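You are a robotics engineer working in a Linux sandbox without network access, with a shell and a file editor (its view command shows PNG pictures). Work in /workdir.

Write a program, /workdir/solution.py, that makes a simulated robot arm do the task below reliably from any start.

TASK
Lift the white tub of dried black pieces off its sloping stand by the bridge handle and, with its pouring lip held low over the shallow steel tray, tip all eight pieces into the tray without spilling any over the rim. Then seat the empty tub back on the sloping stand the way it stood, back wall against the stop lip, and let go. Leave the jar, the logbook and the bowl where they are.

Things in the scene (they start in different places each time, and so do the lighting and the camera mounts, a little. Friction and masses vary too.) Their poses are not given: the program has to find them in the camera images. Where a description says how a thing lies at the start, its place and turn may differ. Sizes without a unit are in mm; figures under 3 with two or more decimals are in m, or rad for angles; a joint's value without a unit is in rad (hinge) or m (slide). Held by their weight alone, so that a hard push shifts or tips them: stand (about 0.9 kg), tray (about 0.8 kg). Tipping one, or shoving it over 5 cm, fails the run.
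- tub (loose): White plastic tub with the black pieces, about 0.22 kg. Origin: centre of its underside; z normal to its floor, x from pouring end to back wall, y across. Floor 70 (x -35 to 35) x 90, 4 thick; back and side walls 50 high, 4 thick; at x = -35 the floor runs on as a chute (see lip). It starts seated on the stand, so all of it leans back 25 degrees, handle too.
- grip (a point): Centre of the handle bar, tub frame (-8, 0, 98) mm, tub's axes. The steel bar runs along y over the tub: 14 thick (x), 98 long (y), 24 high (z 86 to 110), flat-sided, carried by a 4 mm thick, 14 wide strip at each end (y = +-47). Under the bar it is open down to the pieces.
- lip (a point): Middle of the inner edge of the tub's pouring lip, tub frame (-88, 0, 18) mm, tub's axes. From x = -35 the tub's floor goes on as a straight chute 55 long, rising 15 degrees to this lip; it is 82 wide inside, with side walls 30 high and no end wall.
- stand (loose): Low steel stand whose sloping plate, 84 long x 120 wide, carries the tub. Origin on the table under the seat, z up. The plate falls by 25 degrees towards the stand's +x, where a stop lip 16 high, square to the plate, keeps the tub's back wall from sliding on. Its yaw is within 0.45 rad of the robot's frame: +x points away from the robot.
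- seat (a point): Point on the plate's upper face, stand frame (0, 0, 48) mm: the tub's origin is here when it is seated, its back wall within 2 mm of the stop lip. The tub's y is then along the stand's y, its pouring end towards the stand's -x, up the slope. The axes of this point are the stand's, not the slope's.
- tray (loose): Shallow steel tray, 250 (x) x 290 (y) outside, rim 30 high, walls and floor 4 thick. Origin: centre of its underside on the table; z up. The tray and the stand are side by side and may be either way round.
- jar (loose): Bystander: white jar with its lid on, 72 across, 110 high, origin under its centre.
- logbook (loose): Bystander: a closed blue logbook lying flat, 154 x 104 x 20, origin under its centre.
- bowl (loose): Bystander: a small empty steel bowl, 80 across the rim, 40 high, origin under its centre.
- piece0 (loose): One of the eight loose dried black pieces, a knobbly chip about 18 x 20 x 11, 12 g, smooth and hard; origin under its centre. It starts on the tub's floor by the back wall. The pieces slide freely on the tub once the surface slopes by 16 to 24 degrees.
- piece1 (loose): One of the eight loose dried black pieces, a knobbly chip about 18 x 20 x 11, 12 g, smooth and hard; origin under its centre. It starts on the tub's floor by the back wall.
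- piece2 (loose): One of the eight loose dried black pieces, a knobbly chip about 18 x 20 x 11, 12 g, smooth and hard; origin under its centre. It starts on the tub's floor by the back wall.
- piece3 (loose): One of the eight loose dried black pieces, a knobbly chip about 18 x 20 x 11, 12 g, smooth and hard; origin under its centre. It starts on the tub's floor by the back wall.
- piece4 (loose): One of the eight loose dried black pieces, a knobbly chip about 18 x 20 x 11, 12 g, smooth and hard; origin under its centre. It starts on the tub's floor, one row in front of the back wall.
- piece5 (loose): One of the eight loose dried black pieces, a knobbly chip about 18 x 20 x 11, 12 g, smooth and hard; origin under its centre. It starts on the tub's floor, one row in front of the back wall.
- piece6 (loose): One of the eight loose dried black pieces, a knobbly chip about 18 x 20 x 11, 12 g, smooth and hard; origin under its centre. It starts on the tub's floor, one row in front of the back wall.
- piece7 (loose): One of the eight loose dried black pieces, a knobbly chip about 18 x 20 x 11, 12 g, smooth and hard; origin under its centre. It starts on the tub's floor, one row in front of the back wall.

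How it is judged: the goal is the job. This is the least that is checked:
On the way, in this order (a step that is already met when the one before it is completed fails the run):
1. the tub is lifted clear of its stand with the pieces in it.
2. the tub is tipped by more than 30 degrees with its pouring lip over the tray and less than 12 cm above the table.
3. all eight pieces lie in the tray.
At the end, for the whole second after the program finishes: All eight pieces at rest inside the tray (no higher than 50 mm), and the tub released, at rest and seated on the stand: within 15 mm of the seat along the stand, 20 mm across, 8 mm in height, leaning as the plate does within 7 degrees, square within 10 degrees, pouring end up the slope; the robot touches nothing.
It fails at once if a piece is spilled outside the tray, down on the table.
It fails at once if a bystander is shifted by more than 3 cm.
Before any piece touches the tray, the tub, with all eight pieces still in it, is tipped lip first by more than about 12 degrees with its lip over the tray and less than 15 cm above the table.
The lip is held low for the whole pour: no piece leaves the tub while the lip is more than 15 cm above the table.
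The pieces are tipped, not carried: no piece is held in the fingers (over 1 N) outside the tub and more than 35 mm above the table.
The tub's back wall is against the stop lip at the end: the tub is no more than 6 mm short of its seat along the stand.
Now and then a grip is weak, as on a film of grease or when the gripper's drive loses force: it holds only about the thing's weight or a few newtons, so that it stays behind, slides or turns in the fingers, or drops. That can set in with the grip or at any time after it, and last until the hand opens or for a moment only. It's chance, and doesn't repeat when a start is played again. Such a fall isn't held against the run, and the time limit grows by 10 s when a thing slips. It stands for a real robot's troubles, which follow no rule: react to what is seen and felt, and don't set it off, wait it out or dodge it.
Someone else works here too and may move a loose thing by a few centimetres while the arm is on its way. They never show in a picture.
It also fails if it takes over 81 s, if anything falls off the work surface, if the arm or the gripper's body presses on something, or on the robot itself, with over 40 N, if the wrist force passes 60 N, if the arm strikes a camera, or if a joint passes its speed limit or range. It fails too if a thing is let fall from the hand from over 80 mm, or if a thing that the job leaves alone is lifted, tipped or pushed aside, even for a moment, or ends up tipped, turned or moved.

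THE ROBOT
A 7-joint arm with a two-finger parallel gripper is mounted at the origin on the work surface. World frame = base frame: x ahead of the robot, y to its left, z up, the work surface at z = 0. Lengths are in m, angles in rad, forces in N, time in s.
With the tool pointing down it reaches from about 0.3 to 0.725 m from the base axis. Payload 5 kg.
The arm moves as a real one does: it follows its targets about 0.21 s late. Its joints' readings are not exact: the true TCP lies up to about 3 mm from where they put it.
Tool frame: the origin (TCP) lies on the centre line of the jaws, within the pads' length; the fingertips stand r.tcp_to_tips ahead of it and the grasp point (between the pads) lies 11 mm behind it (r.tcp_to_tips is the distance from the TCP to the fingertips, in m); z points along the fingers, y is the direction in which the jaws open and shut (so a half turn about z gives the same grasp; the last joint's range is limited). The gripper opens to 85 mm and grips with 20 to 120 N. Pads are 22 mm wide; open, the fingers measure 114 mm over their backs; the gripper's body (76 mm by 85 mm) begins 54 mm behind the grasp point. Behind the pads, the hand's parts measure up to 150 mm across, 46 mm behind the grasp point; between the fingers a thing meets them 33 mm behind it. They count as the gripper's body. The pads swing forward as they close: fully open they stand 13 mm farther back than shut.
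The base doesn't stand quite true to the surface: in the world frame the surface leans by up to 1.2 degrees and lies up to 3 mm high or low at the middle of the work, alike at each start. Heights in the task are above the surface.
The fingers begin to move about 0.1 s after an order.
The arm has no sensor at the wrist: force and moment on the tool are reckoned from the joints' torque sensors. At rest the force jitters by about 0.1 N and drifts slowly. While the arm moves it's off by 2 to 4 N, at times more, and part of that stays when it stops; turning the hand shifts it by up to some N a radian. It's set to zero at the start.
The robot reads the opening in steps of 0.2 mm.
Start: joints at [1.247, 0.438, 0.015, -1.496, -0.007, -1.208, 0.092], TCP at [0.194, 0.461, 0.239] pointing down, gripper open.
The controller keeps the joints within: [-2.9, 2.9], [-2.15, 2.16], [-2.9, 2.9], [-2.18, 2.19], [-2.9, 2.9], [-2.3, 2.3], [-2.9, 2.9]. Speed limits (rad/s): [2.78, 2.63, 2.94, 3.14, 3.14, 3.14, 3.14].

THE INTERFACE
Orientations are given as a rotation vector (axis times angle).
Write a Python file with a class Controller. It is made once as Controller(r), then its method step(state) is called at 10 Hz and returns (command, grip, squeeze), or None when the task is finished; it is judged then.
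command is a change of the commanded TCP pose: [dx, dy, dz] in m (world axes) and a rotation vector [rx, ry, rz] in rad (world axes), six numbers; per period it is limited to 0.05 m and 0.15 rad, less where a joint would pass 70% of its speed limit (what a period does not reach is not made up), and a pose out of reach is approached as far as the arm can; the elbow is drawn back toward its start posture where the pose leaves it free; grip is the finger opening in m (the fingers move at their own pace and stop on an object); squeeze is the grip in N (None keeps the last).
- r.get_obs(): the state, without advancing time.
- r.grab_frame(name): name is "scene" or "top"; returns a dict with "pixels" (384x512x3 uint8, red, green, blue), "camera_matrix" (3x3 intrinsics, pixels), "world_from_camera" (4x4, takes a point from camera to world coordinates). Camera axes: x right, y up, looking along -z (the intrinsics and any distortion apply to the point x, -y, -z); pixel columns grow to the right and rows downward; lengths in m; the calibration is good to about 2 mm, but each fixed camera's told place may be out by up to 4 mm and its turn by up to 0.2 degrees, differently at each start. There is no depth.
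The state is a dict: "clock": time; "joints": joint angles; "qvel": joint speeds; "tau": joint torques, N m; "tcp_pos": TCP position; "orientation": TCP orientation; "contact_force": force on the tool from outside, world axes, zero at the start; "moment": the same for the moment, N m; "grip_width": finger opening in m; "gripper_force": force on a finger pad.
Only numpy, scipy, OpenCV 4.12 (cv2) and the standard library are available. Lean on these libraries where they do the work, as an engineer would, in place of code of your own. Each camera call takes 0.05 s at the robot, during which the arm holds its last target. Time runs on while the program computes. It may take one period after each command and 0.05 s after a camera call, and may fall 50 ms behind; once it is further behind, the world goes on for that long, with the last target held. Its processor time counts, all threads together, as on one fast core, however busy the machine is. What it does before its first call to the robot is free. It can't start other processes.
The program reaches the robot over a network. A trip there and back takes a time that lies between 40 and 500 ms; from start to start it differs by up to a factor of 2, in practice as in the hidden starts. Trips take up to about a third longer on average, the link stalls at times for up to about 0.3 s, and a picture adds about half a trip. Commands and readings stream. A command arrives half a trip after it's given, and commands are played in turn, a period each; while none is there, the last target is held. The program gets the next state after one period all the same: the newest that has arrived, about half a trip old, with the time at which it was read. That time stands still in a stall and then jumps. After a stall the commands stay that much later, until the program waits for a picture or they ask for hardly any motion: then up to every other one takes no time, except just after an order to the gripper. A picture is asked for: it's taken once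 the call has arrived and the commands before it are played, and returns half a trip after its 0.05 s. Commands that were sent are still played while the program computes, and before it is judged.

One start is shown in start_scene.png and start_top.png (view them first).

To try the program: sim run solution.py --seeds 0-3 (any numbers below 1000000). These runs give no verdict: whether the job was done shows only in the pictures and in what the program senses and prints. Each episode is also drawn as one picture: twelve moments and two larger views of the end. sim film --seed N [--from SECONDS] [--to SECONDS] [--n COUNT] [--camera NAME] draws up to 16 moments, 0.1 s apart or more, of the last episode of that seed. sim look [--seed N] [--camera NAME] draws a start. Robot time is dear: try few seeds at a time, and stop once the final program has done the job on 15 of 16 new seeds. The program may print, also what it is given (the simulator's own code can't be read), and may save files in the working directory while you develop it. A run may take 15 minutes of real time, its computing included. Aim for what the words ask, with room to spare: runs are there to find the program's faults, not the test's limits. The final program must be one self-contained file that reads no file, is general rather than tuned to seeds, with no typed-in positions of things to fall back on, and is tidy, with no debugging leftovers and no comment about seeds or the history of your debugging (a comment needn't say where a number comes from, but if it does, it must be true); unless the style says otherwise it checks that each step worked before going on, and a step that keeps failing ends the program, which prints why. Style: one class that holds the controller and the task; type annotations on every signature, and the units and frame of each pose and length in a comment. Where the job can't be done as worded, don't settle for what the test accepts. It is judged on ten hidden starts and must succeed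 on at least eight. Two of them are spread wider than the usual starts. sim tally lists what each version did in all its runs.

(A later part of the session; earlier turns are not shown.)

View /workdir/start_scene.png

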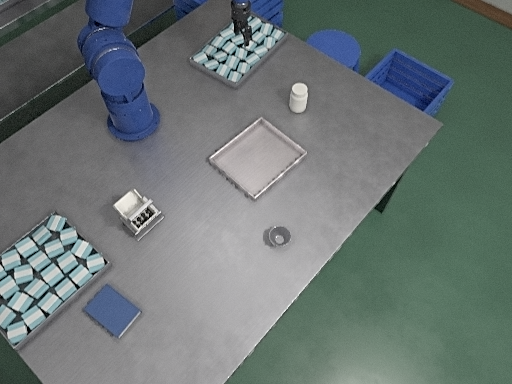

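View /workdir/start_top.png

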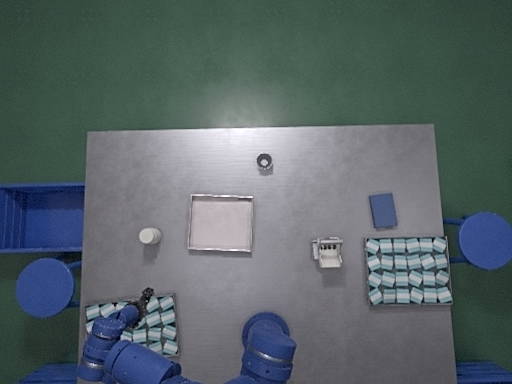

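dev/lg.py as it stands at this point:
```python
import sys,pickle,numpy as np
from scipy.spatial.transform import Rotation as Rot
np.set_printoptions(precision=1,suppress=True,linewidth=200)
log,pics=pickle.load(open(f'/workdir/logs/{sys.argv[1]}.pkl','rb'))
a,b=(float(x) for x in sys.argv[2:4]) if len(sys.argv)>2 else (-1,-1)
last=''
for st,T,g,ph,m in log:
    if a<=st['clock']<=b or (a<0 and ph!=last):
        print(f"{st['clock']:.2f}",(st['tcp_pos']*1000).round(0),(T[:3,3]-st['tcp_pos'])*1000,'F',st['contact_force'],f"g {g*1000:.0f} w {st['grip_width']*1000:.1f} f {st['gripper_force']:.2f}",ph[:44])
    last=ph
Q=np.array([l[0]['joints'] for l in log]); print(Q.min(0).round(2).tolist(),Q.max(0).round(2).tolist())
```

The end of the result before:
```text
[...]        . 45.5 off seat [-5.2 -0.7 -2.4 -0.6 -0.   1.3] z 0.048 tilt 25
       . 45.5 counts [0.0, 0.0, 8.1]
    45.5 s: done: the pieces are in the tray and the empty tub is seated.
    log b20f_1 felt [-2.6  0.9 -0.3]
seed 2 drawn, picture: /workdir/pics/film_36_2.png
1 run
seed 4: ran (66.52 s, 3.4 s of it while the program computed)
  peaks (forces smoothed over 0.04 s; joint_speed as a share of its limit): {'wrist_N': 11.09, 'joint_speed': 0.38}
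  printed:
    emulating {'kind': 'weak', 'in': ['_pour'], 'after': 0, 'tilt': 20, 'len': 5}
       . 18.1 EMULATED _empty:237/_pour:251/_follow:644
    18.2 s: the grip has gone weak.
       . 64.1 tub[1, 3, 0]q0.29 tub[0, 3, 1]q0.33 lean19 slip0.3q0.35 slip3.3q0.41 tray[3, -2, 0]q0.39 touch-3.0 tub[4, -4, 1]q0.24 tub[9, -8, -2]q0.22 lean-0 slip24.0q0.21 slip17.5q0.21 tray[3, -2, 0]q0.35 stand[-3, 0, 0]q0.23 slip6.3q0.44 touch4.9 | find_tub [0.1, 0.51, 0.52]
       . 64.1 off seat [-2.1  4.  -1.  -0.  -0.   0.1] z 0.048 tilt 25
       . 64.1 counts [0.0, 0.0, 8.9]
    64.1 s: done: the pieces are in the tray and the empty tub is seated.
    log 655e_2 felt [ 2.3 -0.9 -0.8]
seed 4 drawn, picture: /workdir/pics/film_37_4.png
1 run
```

```bash
cd /workdir && python dev/lg.py b20f_1 6.5 13.4 | cut -c1-130; python dev/lg.py b20f_1 31 42 | cut -c1-130
```

```text
6.55 [625. 260. 152.] [  8.6  -2.5 -27.7] F [-0.2 -0.9  0.1] g 70 w 70.0 f 0.00 _clamp:57/_clamp:158/_straddle:197/_move:651
6.65 [627. 259. 144.] [  6.4  -1.9 -20.9] F [0.3 0.1 0.5] g 70 w 70.0 f 0.00 _clamp:57/_clamp:158/_straddle:197/_move:651
6.76 [629. 258. 136.] [  4.1  -1.2 -13.1] F [ 1.3 -1.1 -0.3] g 70 w 70.0 f 0.00 _clamp:57/_clamp:158/_straddle:198/_settle:6
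6.85 [631. 258. 131.] [ 2.4 -0.7 -7.7] F [ 0.5 -0.2  0.1] g 70 w 70.0 f 0.00 _clamp:57/_clamp:158/_straddle:198/_settle:6
6.95 [632. 257. 127.] [ 1.2 -0.3 -3.6] F [-0.4  0.1  0.4] g 70 w 70.0 f 0.00 _clamp:57/_clamp:158/_straddle:198/_settle:6
7.05 [633. 257. 125.] [ 0.5 -0.2 -1.7] F [-0.5 -1.   0.6] g 67 w 70.0 f 0.00 _clamp:57/_clamp:159/_feel_for_bar:211
7.69 [634. 257. 125.] [-0.4 -0.4 -1.1] F [-1.7 -0.3  0.3] g 64 w 70.0 f 0.00 _clamp:57/_clamp:159/_feel_for_bar:211
7.80 [634. 257. 125.] [-0.4 -0.4 -1.1] F [-1.7 -0.2  0.4] g 61 w 70.0 f 0.00 _clamp:57/_clamp:159/_feel_for_bar:211
7.89 [634. 257. 124.] [-0.3 -0.3 -0.6] F [-0.8 -0.8  0.3] g 58 w 67.0 f 0.00 _clamp:57/_clamp:159/_feel_for_bar:211
8.00 [634. 257. 124.] [-0.2 -0.3 -0.1] F [-0.4 -1.4  0.5] g 55 w 64.0 f 0.00 _clamp:57/_clamp:159/_feel_for_bar:211
8.09 [634. 257. 124.] [-0.3 -0.4 -0.1] F [-0.4 -0.9  1. ] g 52 w 61.0 f 0.00 _clamp:57/_clamp:159/_feel_for_bar:211
8.19 [634. 257. 124.] [-0.4 -0.4 -0.1] F [-0.5 -1.   0.7] g 49 w 58.1 f 0.00 _clamp:57/_clamp:159/_feel_for_bar:211
8.29 [634. 257. 123.] [-0.5 -0.4 -0.1] F [-0.6 -0.9  0.6] g 46 w 55.1 f 0.00 _clamp:57/_clamp:159/_feel_for_bar:211
8.39 [634. 257. 123.] [-0.5 -0.4 -0.1] F [-0.4 -1.   0.6] g 43 w 52.1 f 0.00 _clamp:57/_clamp:159/_feel_for_bar:211
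8.49 [634. 257. 123.] [-1.7 -0.1 -0.1] F [-0.9 -1.2  1. ] g 43 w 49.2 f 0.48 _clamp:57/_clamp:165/_move:651/_follow:644
8.59 [634. 258. 123.] [-4.8  0.9 -0.5] F [-0.7 -1.1  0.5] g 43 w 46.0 f 0.36 _clamp:57/_clamp:165/_move:651/_follow:644
8.70 [634. 258. 123.] [-8.6  2.2 -0.9] F [-0.8 -1.1  0.7] g 43 w 43.1 f 0.36 _clamp:57/_clamp:165/_move:651/_follow:644
8.80 [634. 258. 123.] [-11.5   3.2  -1.2] F [ 0.4 -1.8  1.1] g 43 w 43.1 f 0.34 _clamp:57/_clamp:165/_move:651/_follow:644
8.90 [633. 257. 122.] [-11.5   3.9   0.3] F [ 1.2 -0.1  0.3] g 43 w 43.1 f 0.33 _clamp:57/_clamp:165/_move:651/_follow:644
8.99 [631. 256. 120.] [-9.4  5.   2.1] F [0.  0.8 0.9] g 43 w 43.1 f 0.38 _clamp:57/_clamp:166/_rock:230/_follow:644
9.09 [628. 256. 121.] [-7.9  5.8  2.3] F [0.1 0.2 0.5] g 42 w 43.1 f 0.00 _clamp:57/_clamp:166/_rock:230/_follow:644
9.19 [626. 258. 122.] [-6.3  3.6  2.1] F [-0.4 -1.7 -0.3] g 42 w 43.1 f 0.00 _clamp:57/_clamp:166/_rock:230/_follow:644
9.30 [623. 261. 123.] [-5.4  1.1  3. ] F [-0.2 -1.  -0.2] g 41 w 42.9 f 0.00 _clamp:57/_clamp:166/_rock:230/_follow:644
9.39 [622. 263. 123.] [-6.1  0.5  5. ] F [-0.4 -0.7 -0.1] g 39 w 42.4 f 0.00 _clamp:57/_clamp:166/_rock:230/_follow:644
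9.49 [621. 263. 123.] [-8.   1.   7.1] F [-0.6 -1.5  0.6] g 38 w 41.7 f 0.00 _clamp:57/_clamp:166/_rock:230/_follow:644
9.59 [621. 264. 124.] [-10.6   1.5   8.7] F [-0.6 -0.8  0.6] g 36 w 40.8 f 0.00 _clamp:57/_clamp:166/_rock:230/_follow:644
9.69 [620. 264. 126.] [-13.1   2.4   9.5] F [ 0.3 -0.6 -0.2] g 34 w 39.4 f 0.00 _clamp:57/_clamp:166/_rock:230/_follow:644
9.79 [618. 263. 128.] [-13.9   4.4   9.9] F [-0.4 -0.2 -0.5] g 32 w 38.1 f 0.00 _clamp:57/_clamp:166/_rock:230/_follow:644
9.89 [616. 262. 131.] [-15.    6.2  10. ] F [-0.2 -1.5 -2.3] g 30 w 36.3 f 0.00 _clamp:57/_clamp:166/_rock:230/_follow:644
9.99 [613. 263. 133.] [-15.7   6.7  10. ] F [ 2.3 -2.  -0.3] g 28 w 34.5 f 0.78 _clamp:57/_clamp:166/_rock:230/_follow:644
10.09 [609. 266. 135.] [-15.4   5.2   9.9] F [ 2.1 -1.1 -2.9] g 26 w 32.5 f 0.40 _clamp:57/_clamp:166/_rock:230/_follow:644
10.19 [606. 268. 138.] [-14.8   3.9   9.6] F [ 1.  -1.3 -2. ] g 24 w 30.4 f 0.40 _clamp:57/_clamp:166/_rock:230/_follow:644
10.29 [602. 269. 140.] [-14.7   3.7   8.8] F [ 1.1 -0.6 -1.3] g 23 w 28.4 f 0.36 _clamp:57/_clamp:166/_rock:230/_follow:644
10.40 [599. 269. 143.] [-14.2   4.9   7.9] F [ 0.7 -0.6 -0.4] g 21 w 26.2 f 0.38 _clamp:57/_clamp:166/_rock:230/_follow:644
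10.50 [596. 270. 145.] [-13.4   5.2   6.9] F [-0.1 -1.6 -1.9] g 20 w 24.4 f 0.38 _clamp:57/_clamp:166/_rock:230/_follow:644
10.59 [593. 272. 147.] [-11.8   3.7   5.8] F [ 2.  -2.3 -0.2] g 18 w 22.6 f 0.68 _clamp:57/_clamp:166/_rock:230/_follow:644
10.69 [588. 275. 149.] [-9.1  1.2  4.7] F [ 3.  -1.6  1. ] g 18 w 21.1 f 0.87 _clamp:57/_clamp:166/_rock:230/_follow:644
10.80 [584. 277. 150.] [-6.  -0.6  3.6] F [ 1.8 -1.3  1.2] g 17 w 19.6 f 0.72 _clamp:57/_clamp:166/_rock:230/_follow:644
10.89 [582. 277. 151.] [-4.  -0.3  2.4] F [ 2.1 -1.5 -0.8] g 17 w 18.6 f 3.13 _clamp:57/_clamp:166/_rock:230/_follow:644
10.99 [580. 276. 153.] [-2.   0.7  1.4] F [ 1.9 -2.2 -0.5] g 17 w 17.8 f 6.84 _clamp:57/_clamp:167/_settle:679/_until:632
11.09 [579. 275. 153.] [-0.5  1.   0.5] F [ 3.2 -0.7  1.3] g 0 w 17.3 f 9.22 _clamp:57/_clamp:170/_until:632
11.18 [578. 276. 154.] [ 0.2  0.6 -0.1] F [ 1.5 -1.3 -0.1] g 0 w 17.2 f 9.17 _clamp:57/_clamp:170/_until:632
11.30 [578. 276. 154.] [ 0.3  0.3 -0.2] F [ 1.1 -1.2  0.9] g 0 w 17.2 f 8.61 _clamp:57/_clamp:170/_until:632
11.39 [578. 276. 155.] [-0.2  0.2  0.8] F [ 4.  -3.  20.3] g 0 w 14.0 f 77.77 _lift:176/_move:651/_follow:644
11.99 [578. 276. 155.] [-0.3  0.2  4. ] F [ 0.9 -2.2  6.8] g 0 w 13.5 f 77.52 _lift:176/_move:651/_follow:644
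12.10 [578. 276. 155.] [-0.3  0.2  8.6] F [ 1.  -2.2  6.7] g 0 w 13.5 f 77.52 _lift:176/_move:651/_follow:644
12.19 [578. 276. 155.] [-0.3  0.2 12.4] F [ 1.  -2.1  6.7] g 0 w 13.5 f 77.52 _lift:176/_move:651/_follow:644
12.30 [579. 276. 156.] [-0.4  0.1 13.3] F [ 1.4 -1.6  7.3] g 0 w 13.4 f 77.61 _lift:176/_move:651/_follow:644
12.39 [578. 276. 157.] [-0.3  0.3 11.7] F [ 1.1 -0.3  3.2] g 0 w 12.5 f 76.71 _lift:177/_settle:679/_until:632
12.49 [577. 275. 161.] [1.3 1.7 8.3] F [-0.2 -1.4 -4.5] g 0 w 12.4 f 77.44 _lift:177/_settle:679/_until:632
12.59 [578. 275. 165.] [0.1 1.4 3.6] F [-0.5 -1.6 -4.3] g 0 w 12.4 f 77.45 _lift:177/_settle:679/_until:632
12.70 [579. 275. 168.] [-0.6  1.2  2.5] F [-0.3 -2.2 -1.9] g 0 w 12.4 f 77.46 _lift:182/_move:651/_follow:644
13.28 [578. 278. 169.] [ 0.4 -1.   7.2] F [-0.2 -0.6 -2.9] g 0 w 12.4 f 77.46 _lift:182/_move:651/_follow:644
13.38 [578. 277. 169.] [ 0.2 -0.5 14.7] F [ 0.1 -1.4 -2.7] g 0 w 12.4 f 77.46 _lift:182/_move:651/_follow:644
[-0.32, 0.42, -0.37, -1.52, -0.68, -1.28, -0.81] [1.25, 1.14, 0.32, -1.05, -0.01, -1.03, 0.5]
31.04 [562. 283. 178.] [ 0.1 -0.1 -2.1] F [ 0.3 -1.2 -1.9] g 0 w 12.2 f 85.00 _seat:271/_lay:279/_put_down:55/_put_down:29
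31.13 [561. 283. 177.] [ 0.2 -0.1 -2. ] F [-0.  -1.2 -2. ] g 0 w 12.2 f 85.00 _seat:271/_lay:279/_put_down:55/_put_down:29
31.23 [561. 283. 177.] [ 0.4 -0.  -1.9] F [ 0.2 -1.1 -2.1] g 0 w 12.2 f 85.00 _seat:271/_lay:279/_put_down:55/_put_down:29
31.34 [561. 283. 176.] [ 0.5  0.1 -1.7] F [ 0.9 -0.7 -2.2] g 0 w 12.2 f 85.00 _seat:271/_lay:279/_put_down:55/_put_down:29
31.43 [561. 283. 176.] [ 0.6  0.1 -1.6] F [ 0.7 -0.1 -2.1] g 0 w 12.2 f 85.00 _seat:271/_lay:279/_put_down:55/_put_down:29
31.53 [561. 283. 175.] [ 0.8  0.2 -1.5] F [ 1.1  0.4 -3. ] g 0 w 12.2 f 85.00 _seat:271/_lay:279/_put_down:55/_put_down:29
31.63 [561. 283. 175.] [ 0.9  0.3 -1.4] F [ 0.6  0.5 -2.5] g 0 w 12.2 f 85.00 _seat:271/_lay:279/_put_down:55/_put_down:29
31.74 [561. 283. 174.] [ 1.   0.3 -1.3] F [ 0.7  0.2 -1.8] g 0 w 12.2 f 85.00 _seat:271/_lay:279/_put_down:55/_put_down:29
31.83 [561. 283. 174.] [ 1.   0.3 -1.3] F [ 0.6  0.4 -2.5] g 0 w 12.2 f 85.00 _seat:271/_lay:279/_put_down:55/_put_down:29
31.94 [561. 283. 174.] [ 0.2 -0.  -1.9] F [-0.8 -0.  -1.3] g 0 w 12.2 f 85.00 _seat:271/_lay:279/_put_down:55/_put_down:29
32.03 [562. 283. 174.] [-0.  -0.2 -2.2] F [-1.   0.  -2.3] g 0 w 12.2 f 85.00 _seat:271/_lay:279/_put_down:55/_put_down:29
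32.13 [562. 283. 173.] [-0.  -0.2 -2.2] F [-0.5 -0.2 -2.8] g 0 w 12.2 f 85.00 _seat:271/_lay:279/_put_down:55/_put_down:29
32.23 [562. 283. 173.] [-0.1 -0.2 -2.2] F [-0.6  0.  -2.1] g 0 w 12.2 f 85.00 _seat:271/_lay:279/_put_down:55/_put_down:29
32.33 [562. 283. 173.] [-0.1 -0.2 -2.2] F [ 0.1 -0.5 -2.6] g 0 w 12.2 f 85.00 _seat:271/_lay:279/_put_down:55/_put_down:29
32.43 [562. 283. 172.] [-0.1 -0.3 -2.2] F [-1.3 -0.7 -2.2] g 0 w 12.2 f 85.00 _seat:271/_lay:279/_put_down:55/_put_down:29
32.48 [562. 283. 172.] [-0.2 -0.3 -2.5] F [-1.6 -0.8 -2. ] g 0 w 12.2 f 85.00 _seat:271/_lay:279/_put_down:55/_put_down:29
32.63 [562. 283. 171.] [-0.1 -0.3 -2.3] F [-1.6 -1.6 -1.8] g 0 w 12.2 f 85.00 _seat:271/_lay:279/_put_down:55/_put_down:29
32.73 [562. 283. 171.] [-0.2 -0.2 -2.3] F [-1.2 -0.7 -1.8] g 0 w 12.2 f 85.00 _seat:271/_lay:279/_put_down:55/_put_down:29
32.83 [562. 283. 171.] [-0.2 -0.3 -2.4] F [-0.8 -0.6 -1.8] g 0 w 12.2 f 85.00 _seat:271/_lay:279/_put_down:55/_put_down:29
32.93 [562. 283. 170.] [-0.2 -0.3 -2.5] F [-0.4 -0.4 -1.5] g 0 w 12.2 f 85.00 _seat:271/_lay:279/_put_down:55/_put_down:29
33.03 [562. 283. 170.] [-0.2 -0.3 -2.6] F [-0.5 -0.3 -0.8] g 0 w 12.2 f 85.00 _seat:271/_lay:279/_put_down:55/_put_down:29
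33.13 [562. 283. 170.] [-0.3 -0.3 -2.6] F [-1.  -0.7 -1.7] g 0 w 12.2 f 85.00 _seat:271/_lay:279/_put_down:55/_put_down:29
33.23 [562. 283. 169.] [-0.3 -0.4 -2.6] F [-1.1 -1.3 -1.2] g 0 w 12.2 f 85.00 _seat:271/_lay:279/_put_down:55/_put_down:29
33.33 [562. 283. 169.] [-0.4 -0.4 -2.7] F [-0.8 -0.9 -1.3] g 0 w 12.2 f 85.00 _seat:271/_lay:279/_put_down:55/_put_down:29
33.44 [562. 283. 169.] [-0.4 -0.4 -2.7] F [-0.5 -0.7 -2.1] g 0 w 12.2 f 85.00 _seat:271/_lay:279/_put_down:55/_put_down:29
33.53 [562. 283. 168.] [-0.5 -0.5 -2.8] F [-1.2 -0.2 -2.3] g 0 w 12.2 f 85.00 _seat:271/_lay:279/_put_down:55/_put_down:29
33.64 [562. 283. 168.] [-0.6 -0.5 -2.8] F [-1.  -0.6 -1.3] g 0 w 12.2 f 85.00 _seat:271/_lay:279/_put_down:55/_put_down:29
33.74 [562. 283. 168.] [-0.6 -0.5 -2.9] F [-0.7 -1.3 -1. ] g 0 w 12.2 f 85.00 _seat:271/_lay:279/_put_down:55/_put_down:29
33.83 [562. 283. 167.] [-0.7 -0.6 -2.9] F [-0.2 -0.9 -1.4] g 0 w 12.2 f 85.00 _seat:271/_lay:279/_put_down:55/_put_down:29
33.93 [562. 283. 167.] [-0.8 -0.6 -3. ] F [-0.3 -1.5 -2. ] g 0 w 12.2 f 85.00 _seat:271/_lay:279/_put_down:55/_put_down:29
34.04 [563. 284. 167.] [-0.9 -0.7 -3. ] F [ 0.6 -1.5 -2.3] g 0 w 12.2 f 85.00 _seat:271/_lay:279/_put_down:55/_put_down:29
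34.13 [563. 284. 166.] [-1.  -0.7 -3.2] F [ 0.6 -1.7 -2.3] g 0 w 12.2 f 85.00 _seat:271/_lay:279/_put_down:55/_put_down:29
34.24 [563. 284. 166.] [-1.1 -0.8 -3.2] F [ 0.3 -1.7 -2.5] g 0 w 12.2 f 85.00 _seat:271/_lay:279/_put_down:55/_put_down:29
34.33 [563. 284. 166.] [-1.1 -0.8 -3.3] F [ 0.8 -1.3 -2.5] g 0 w 12.2 f 85.00 _seat:271/_lay:279/_put_down:55/_put_down:29
34.43 [563. 284. 165.] [-1.3 -0.9 -3.4] F [ 1.3 -0.8 -2.4] g 0 w 12.2 f 85.00 _seat:271/_lay:279/_put_down:55/_put_down:29
34.47 [563. 284. 165.] [-1.2 -0.8 -3.6] F [ 1.3 -1.4 -2.9] g 0 w 12.2 f 85.00 _seat:271/_lay:279/_put_down:55/_put_down:29
34.63 [562. 283. 164.] [-0.4 -0.4 -2.7] F [-0.7  0.  -2.8] g 0 w 12.2 f 85.00 _seat:271/_lay:279/_put_down:55/_put_down:29
34.74 [562. 283. 163.] [-0.3 -0.4 -2.6] F [-0.5 -0.4 -2.8] g 0 w 12.2 f 85.00 _seat:271/_lay:279/_put_down:55/_put_down:29
34.84 [562. 283. 163.] [-0.3 -0.3 -2.6] F [-0.9 -1.  -2.4] g 0 w 12.2 f 85.00 _seat:271/_lay:279/_put_down:55/_put_down:29
34.93 [562. 283. 163.] [-0.2 -0.3 -2.6] F [-0.6 -1.8 -2.7] g 0 w 12.2 f 84.99 _seat:271/_lay:279/_put_down:55/_put_down:29
35.03 [562. 283. 162.] [-0.3 -0.3 -2.7] F [-0.8 -1.3  2.3] g 0 w 12.2 f 85.64 _seat:271/_lay:279/_put_down:55/_put_down:29
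35.14 [562. 283. 162.] [ 0.3 -0.1 -0. ] F [-0.5 -1.4  4.6] g 17 w 12.2 f 86.03 _seat:271/_lay:281/_rock:230/_follow:644
35.23 [562. 283. 162.] [ 0.9 -0.3  0. ] F [ 0.5 -1.4  8.7] g 17 w 12.2 f 86.56 _seat:271/_lay:281/_rock:230/_follow:644
35.33 [563. 283. 162.] [ 2.  -0.7  0. ] F [ 1.2 -1.7 11.5] g 18 w 12.2 f 87.01 _seat:271/_lay:281/_rock:230/_follow:644
35.43 [563. 283. 162.] [ 3.7 -1.3 -0.1] F [ 0.9 -2.5 14.1] g 18 w 12.2 f 87.42 _seat:271/_lay:281/_rock:230/_follow:644
35.54 [563. 283. 162.] [ 6.2 -2.3 -0.1] F [ 0.8 -1.5 -0.2] g 19 w 17.0 f 0.38 _seat:271/_lay:281/_rock:230/_follow:644
35.63 [563. 283. 161.] [ 8.9 -3.2 -0.2] F [ 1.6 -1.5  0.3] g 19 w 17.3 f 0.41 _seat:271/_lay:281/_rock:230/_follow:644
35.74 [562. 283. 161.] [11.9 -4.1 -0.1] F [ 1.8 -0.3 -0.4] g 20 w 17.7 f 0.38 _seat:271/_lay:281/_rock:230/_follow:644
35.84 [564. 284. 161.] [13.5 -5.9 -0.8] F [ 0.7 -0.7 -1.2] g 21 w 18.1 f 0.21 _seat:271/_lay:281/_rock:230/_follow:644
35.93 [565. 284. 161.] [15.  -7.2 -2.5] F [ 1.8 -0.9 -0.8] g 22 w 18.6 f 0.20 _seat:271/_lay:281/_rock:230/_follow:644
36.03 [568. 282. 162.] [15.4 -6.7 -3.7] F [ 0.2  0.8 -0.6] g 23 w 19.3 f 0.22 _seat:271/_lay:281/_rock:230/_follow:644
36.13 [571. 280. 161.] [15.4 -5.  -4.5] F [-1.4  0.  -0.7] g 23 w 20.1 f 0.22 _seat:271/_lay:281/_rock:230/_follow:644
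36.24 [575. 278. 161.] [14.6 -4.1 -5.2] F [-0.2 -0.8 -0.3] g 24 w 20.8 f 0.23 _seat:271/_lay:281/_rock:230/_follow:644
36.33 [577. 278. 160.] [14.5 -5.  -5.6] F [ 0.  -0.7 -0.9] g 25 w 21.8 f 0.24 _seat:271/_lay:281/_rock:230/_follow:644
36.43 [580. 277. 159.] [14.3 -4.9 -5.7] F [-1.6 -0.9  0.1] g 26 w 22.6 f 0.22 _seat:271/_lay:281/_rock:230/_follow:644
36.53 [581. 276. 158.] [15.  -4.4 -5.7] F [ 1.2 -0.9  0.4] g 26 w 23.4 f 0.48 _seat:271/_lay:281/_rock:230/_follow:644
36.63 [584. 276. 157.] [13.7 -5.1 -5.6] F [ 0.3 -1.8 -0.7] g 26 w 24.3 f 0.22 _seat:271/_lay:281/_rock:230/_follow:644
36.73 [587. 276. 156.] [11.4 -5.5 -5.1] F [ 1.3  0.  -0.7] g 27 w 24.9 f 0.20 _seat:271/_lay:281/_rock:230/_follow:644
36.84 [591. 273. 155.] [ 8.1 -3.  -4.4] F [ 0.2  0.  -0.8] g 27 w 25.6 f 0.20 _seat:271/_lay:281/_rock:230/_follow:644
36.93 [594. 271. 154.] [ 5.4 -0.6 -3.7] F [ 1.2 -1.2 -0.6] g 27 w 25.9 f 0.21 _seat:271/_lay:281/_rock:230/_follow:644
37.03 [596. 270. 153.] [ 3.6  0.4 -3.5] F [ 0.3 -1.   0. ] g 27 w 26.4 f 0.22 _seat:273/_slide_home:309/_follow:644
37.12 [597. 270. 152.] [ 3.5 -0.4 -5. ] F [ 0.7  0.1 -0.4] g 29 w 26.6 f 0.33 _seat:273/_slide_home:309/_follow:644
37.23 [598. 271. 151.] [ 4.2 -1.4 -7.8] F [ 0.7  0.3 -0.6] g 32 w 26.7 f 0.29 _seat:273/_slide_home:309/_follow:644
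37.33 [599. 271. 151.] [  5.4  -2.1 -11.4] F [0.5 0.  0.2] g 35 w 26.7 f 0.26 _seat:273/_slide_home:309/_follow:644
37.44 [599. 271. 151.] [  6.6  -2.6 -15.1] F [ 0.3  0.7 -0.3] g 39 w 27.4 f 0.25 _seat:273/_slide_home:309/_follow:644
37.53 [600. 271. 150.] [  7.6  -3.2 -17.7] F [-0.8 -0.1  1. ] g 41 w 29.4 f 0.00 _seat:273/_slide_home:309/_follow:644
37.62 [601. 271. 148.] [  7.7  -3.6 -18.2] F [ 1.  -1.   1.2] g 43 w 32.0 f 0.00 _seat:273/_slide_home:309/_follow:644
37.73 [602. 271. 144.] [  6.7  -3.7 -15.6] F [ 0.7 -0.3 -0.1] g 44 w 35.3 f 0.00 _seat:273/_slide_home:309/_follow:644
37.83 [604. 271. 141.] [  5.3  -3.6 -11.6] F [ 0.5 -1.4  0.8] g 44 w 38.6 f 0.00 _seat:273/_slide_home:310/_settle:679/_until
37.93 [605. 271. 137.] [ 4.  -3.6 -7.7] F [-0.3 -1.   0.2] g 44 w 41.4 f 0.00 _seat:273/_slide_home:310/_settle:679/_until
38.03 [606. 271. 133.] [ 2.8 -3.5 -4.3] F [ 0.5 -0.3 -0.9] g 44 w 43.2 f 0.00 _seat:273/_slide_home:310/_settle:679/_until
38.14 [608. 269. 131.] [ 1.4 -2.4 -2. ] F [-0.3 -0.9 -0.9] g 44 w 43.9 f 0.00 _seat:273/_slide_home:310/_settle:679/_until
38.24 [609. 268. 130.] [ 0.4 -1.2 -1.1] F [ 0.3 -0.7  0. ] g 43 w 43.9 f 0.00 _seat:273/_slide_home:311/_follow:644
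38.33 [609. 268. 130.] [-0.1 -0.6 -1. ] F [ 0.2 -0.4  0.1] g 39 w 43.9 f 0.00 _seat:273/_slide_home:311/_follow:644
38.43 [609. 268. 130.] [-0.3 -0.5 -1. ] F [-0.6 -0.9  0.2] g 35 w 43.9 f 0.00 _seat:273/_slide_home:311/_follow:644
38.53 [609. 268. 130.] [-0.3 -0.4 -1. ] F [-0.6 -0.8 -0.1] g 30 w 43.9 f 0.00 _seat:273/_slide_home:311/_follow:644
38.63 [609. 267. 130.] [-0.4 -0.4 -1. ] F [-0.4 -0.5  0.2] g 27 w 42.7 f 0.00 _seat:273/_slide_home:311/_follow:644
38.73 [609. 267. 130.] [-0.4 -0.2 -1. ] F [-0.5 -0.3  0.4] g 26 w 39.3 f 0.00 _seat:273/_slide_home:311/_follow:644
38.83 [609. 267. 130.] [-0.4 -0.2 -1. ] F [-0.7  0.5  0.8] g 26 w 34.8 f 0.26 _seat:273/_slide_home:313/_creep:662
38.94 [609. 267. 130.] [ 0.2 -0.3 -0.8] F [-0.6  0.5  0.7] g 26 w 30.2 f 0.28 _seat:273/_slide_home:313/_creep:662
39.03 [609. 267. 129.] [ 0.9 -0.3 -0.1] F [-0.6  0.8  0.4] g 26 w 26.7 f 0.25 _seat:273/_slide_home:313/_creep:662
39.13 [609. 267. 129.] [ 1.5 -0.4 -0. ] F [-0.4  0.9 -0.2] g 26 w 25.6 f 0.29 _seat:273/_slide_home:313/_creep:662
39.23 [609. 267. 129.] [ 2.  -0.6  0. ] F [-0.6  0.7 -0.2] g 26 w 25.6 f 0.28 _seat:273/_slide_home:313/_creep:662
39.33 [609. 267. 129.] [ 2.6 -0.7  0. ] F [-0.8  0.3 -0.4] g 26 w 25.6 f 0.27 _seat:273/_slide_home:313/_creep:662
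39.44 [609. 267. 129.] [ 3.  -1.  -0.2] F [-0.8 -0.1 -1.6] g 26 w 25.6 f 0.26 _seat:273/_slide_home:313/_creep:662
39.54 [611. 267. 130.] [ 2.3 -1.6 -0.9] F [-0.1 -1.1 -1.5] g 26 w 25.6 f 0.25 _seat:273/_slide_home:313/_creep:662
39.63 [612. 267. 130.] [ 1.8 -1.5 -0.8] F [-0.8 -0.6 -0.1] g 26 w 25.6 f 0.27 _seat:273/_slide_home:313/_creep:662
39.74 [613. 267. 129.] [ 1.3 -1.2 -0.5] F [-1.1 -1.1  0.6] g 26 w 25.6 f 0.25 _seat:273/_slide_home:313/_creep:662
39.83 [614. 266. 129.] [ 1.1 -1.1 -0.5] F [-1.3  0.8 -0.6] g 26 w 25.6 f 0.24 _seat:273/_slide_home:313/_creep:662
39.94 [614. 266. 130.] [ 1.5 -0.6 -0.6] F [-1.5  0.5 -0.8] g 26 w 25.6 f 0.25 _seat:273/_slide_home:313/_creep:662
40.03 [614. 265. 130.] [ 1.9 -0.3 -0.7] F [-1.8 -0.1 -0.9] g 26 w 25.6 f 0.25 _seat:273/_slide_home:313/_creep:662
40.13 [615. 264. 130.] [ 1.7  0.4 -0.9] F [-0.5 -0.6 -0.5] g 26 w 25.6 f 0.24 _seat:273/_slide_home:313/_creep:662
40.23 [615. 264. 130.] [ 1.8  0.9 -0.9] F [-0.1 -1.2 -0.2] g 26 w 25.6 f 0.43 _seat:273/_slide_home:313/_creep:662
40.33 [615. 264. 130.] [ 2.1  0.3 -0.8] F [-0.2 -1.6 -0. ] g 26 w 25.6 f 0.47 _seat:273/_slide_home:313/_creep:662
40.38 [615. 264. 130.] [ 2.6 -0.3 -0.7] F [ 0.4 -1.2 -0.7] g 26 w 25.6 f 0.40 _seat:273/_slide_home:313/_creep:662
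40.53 [616. 265. 129.] [ 2.6 -1.  -0.6] F [-1.1 -0.8 -1.1] g 26 w 25.6 f 0.53 _seat:273/_slide_home:313/_creep:662
40.63 [617. 265. 129.] [ 2.7 -1.  -0.6] F [-2.1  0.1 -0.1] g 26 w 25.6 f 0.85 _seat:273/_slide_home:313/_creep:662
40.73 [617. 265. 129.] [ 2.7 -1.1 -0.5] F [-1.7 -0.7 -0.6] g 26 w 25.6 f 1.21 _seat:273/_slide_home:313/_creep:662
40.83 [618. 264. 129.] [ 1.7 -0.8 -0.3] F [-1.8  0.  -0.3] g 26 w 25.6 f 1.61 _seat:273/_slide_home:317/_follow:644
40.94 [618. 264. 129.] [-0.4 -0.1  0.4] F [-1.2  0.4 -1. ] g 27 w 25.6 f 2.11 _seat:273/_slide_home:317/_follow:644
41.03 [619. 264. 129.] [-3.1  0.8  1.4] F [-0.9 -0.3 -0.7] g 28 w 25.6 f 2.60 _seat:273/_slide_home:317/_follow:644
41.13 [619. 264. 129.] [-6.   1.8  2.6] F [-1.6 -1.2  0.1] g 29 w 25.6 f 3.14 _seat:273/_slide_home:317/_follow:644
41.23 [620. 264. 129.] [-8.6  2.7  3.6] F [-0.5 -0.6  0.5] g 31 w 25.9 f 1.04 _seat:273/_slide_home:317/_follow:644
41.33 [620. 264. 129.] [-10.    3.2   4.3] F [-0.3 -0.7 -0.2] g 32 w 26.7 f 0.19 _seat:273/_slide_home:317/_follow:644
41.44 [620. 264. 129.] [-10.6   3.4   4.5] F [-0.1 -0.5  0.3] g 32 w 28.0 f 0.14 _seat:273/_slide_home:317/_follow:644
41.52 [618. 263. 128.] [-8.7  4.2  5.8] F [ 1.8 -2.  -1.1] g 33 w 29.4 f 0.07 _seat:273/_slide_home:318/_follow:644
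41.63 [613. 263. 128.] [-4.1  3.9  5.8] F [ 0.4 -1.2 -1.3] g 36 w 30.7 f 0.27 _seat:273/_slide_home:318/_follow:644
41.73 [610. 266. 131.] [-1.1  0.9  3.4] F [-2.1 -1.1 -0.5] g 41 w 31.7 f 0.30 _seat:273/_slide_home:318/_follow:644
41.83 [610. 268. 134.] [-0.6 -0.7  0.1] F [-0.8 -1.  -1.2] g 45 w 31.8 f 0.24 _seat:273/_slide_home:318/_follow:644
41.93 [610. 268. 135.] [-0.5 -0.4 -0.9] F [-1.2  0.6 -0.9] g 49 w 33.2 f 0.24 _seat:273/_slide_home:318/_follow:644
[-0.32, 0.42, -0.37, -1.52, -0.68, -1.28, -0.81] [1.25, 1.14, 0.32, -1.05, -0.01, -1.03, 0.5]
```

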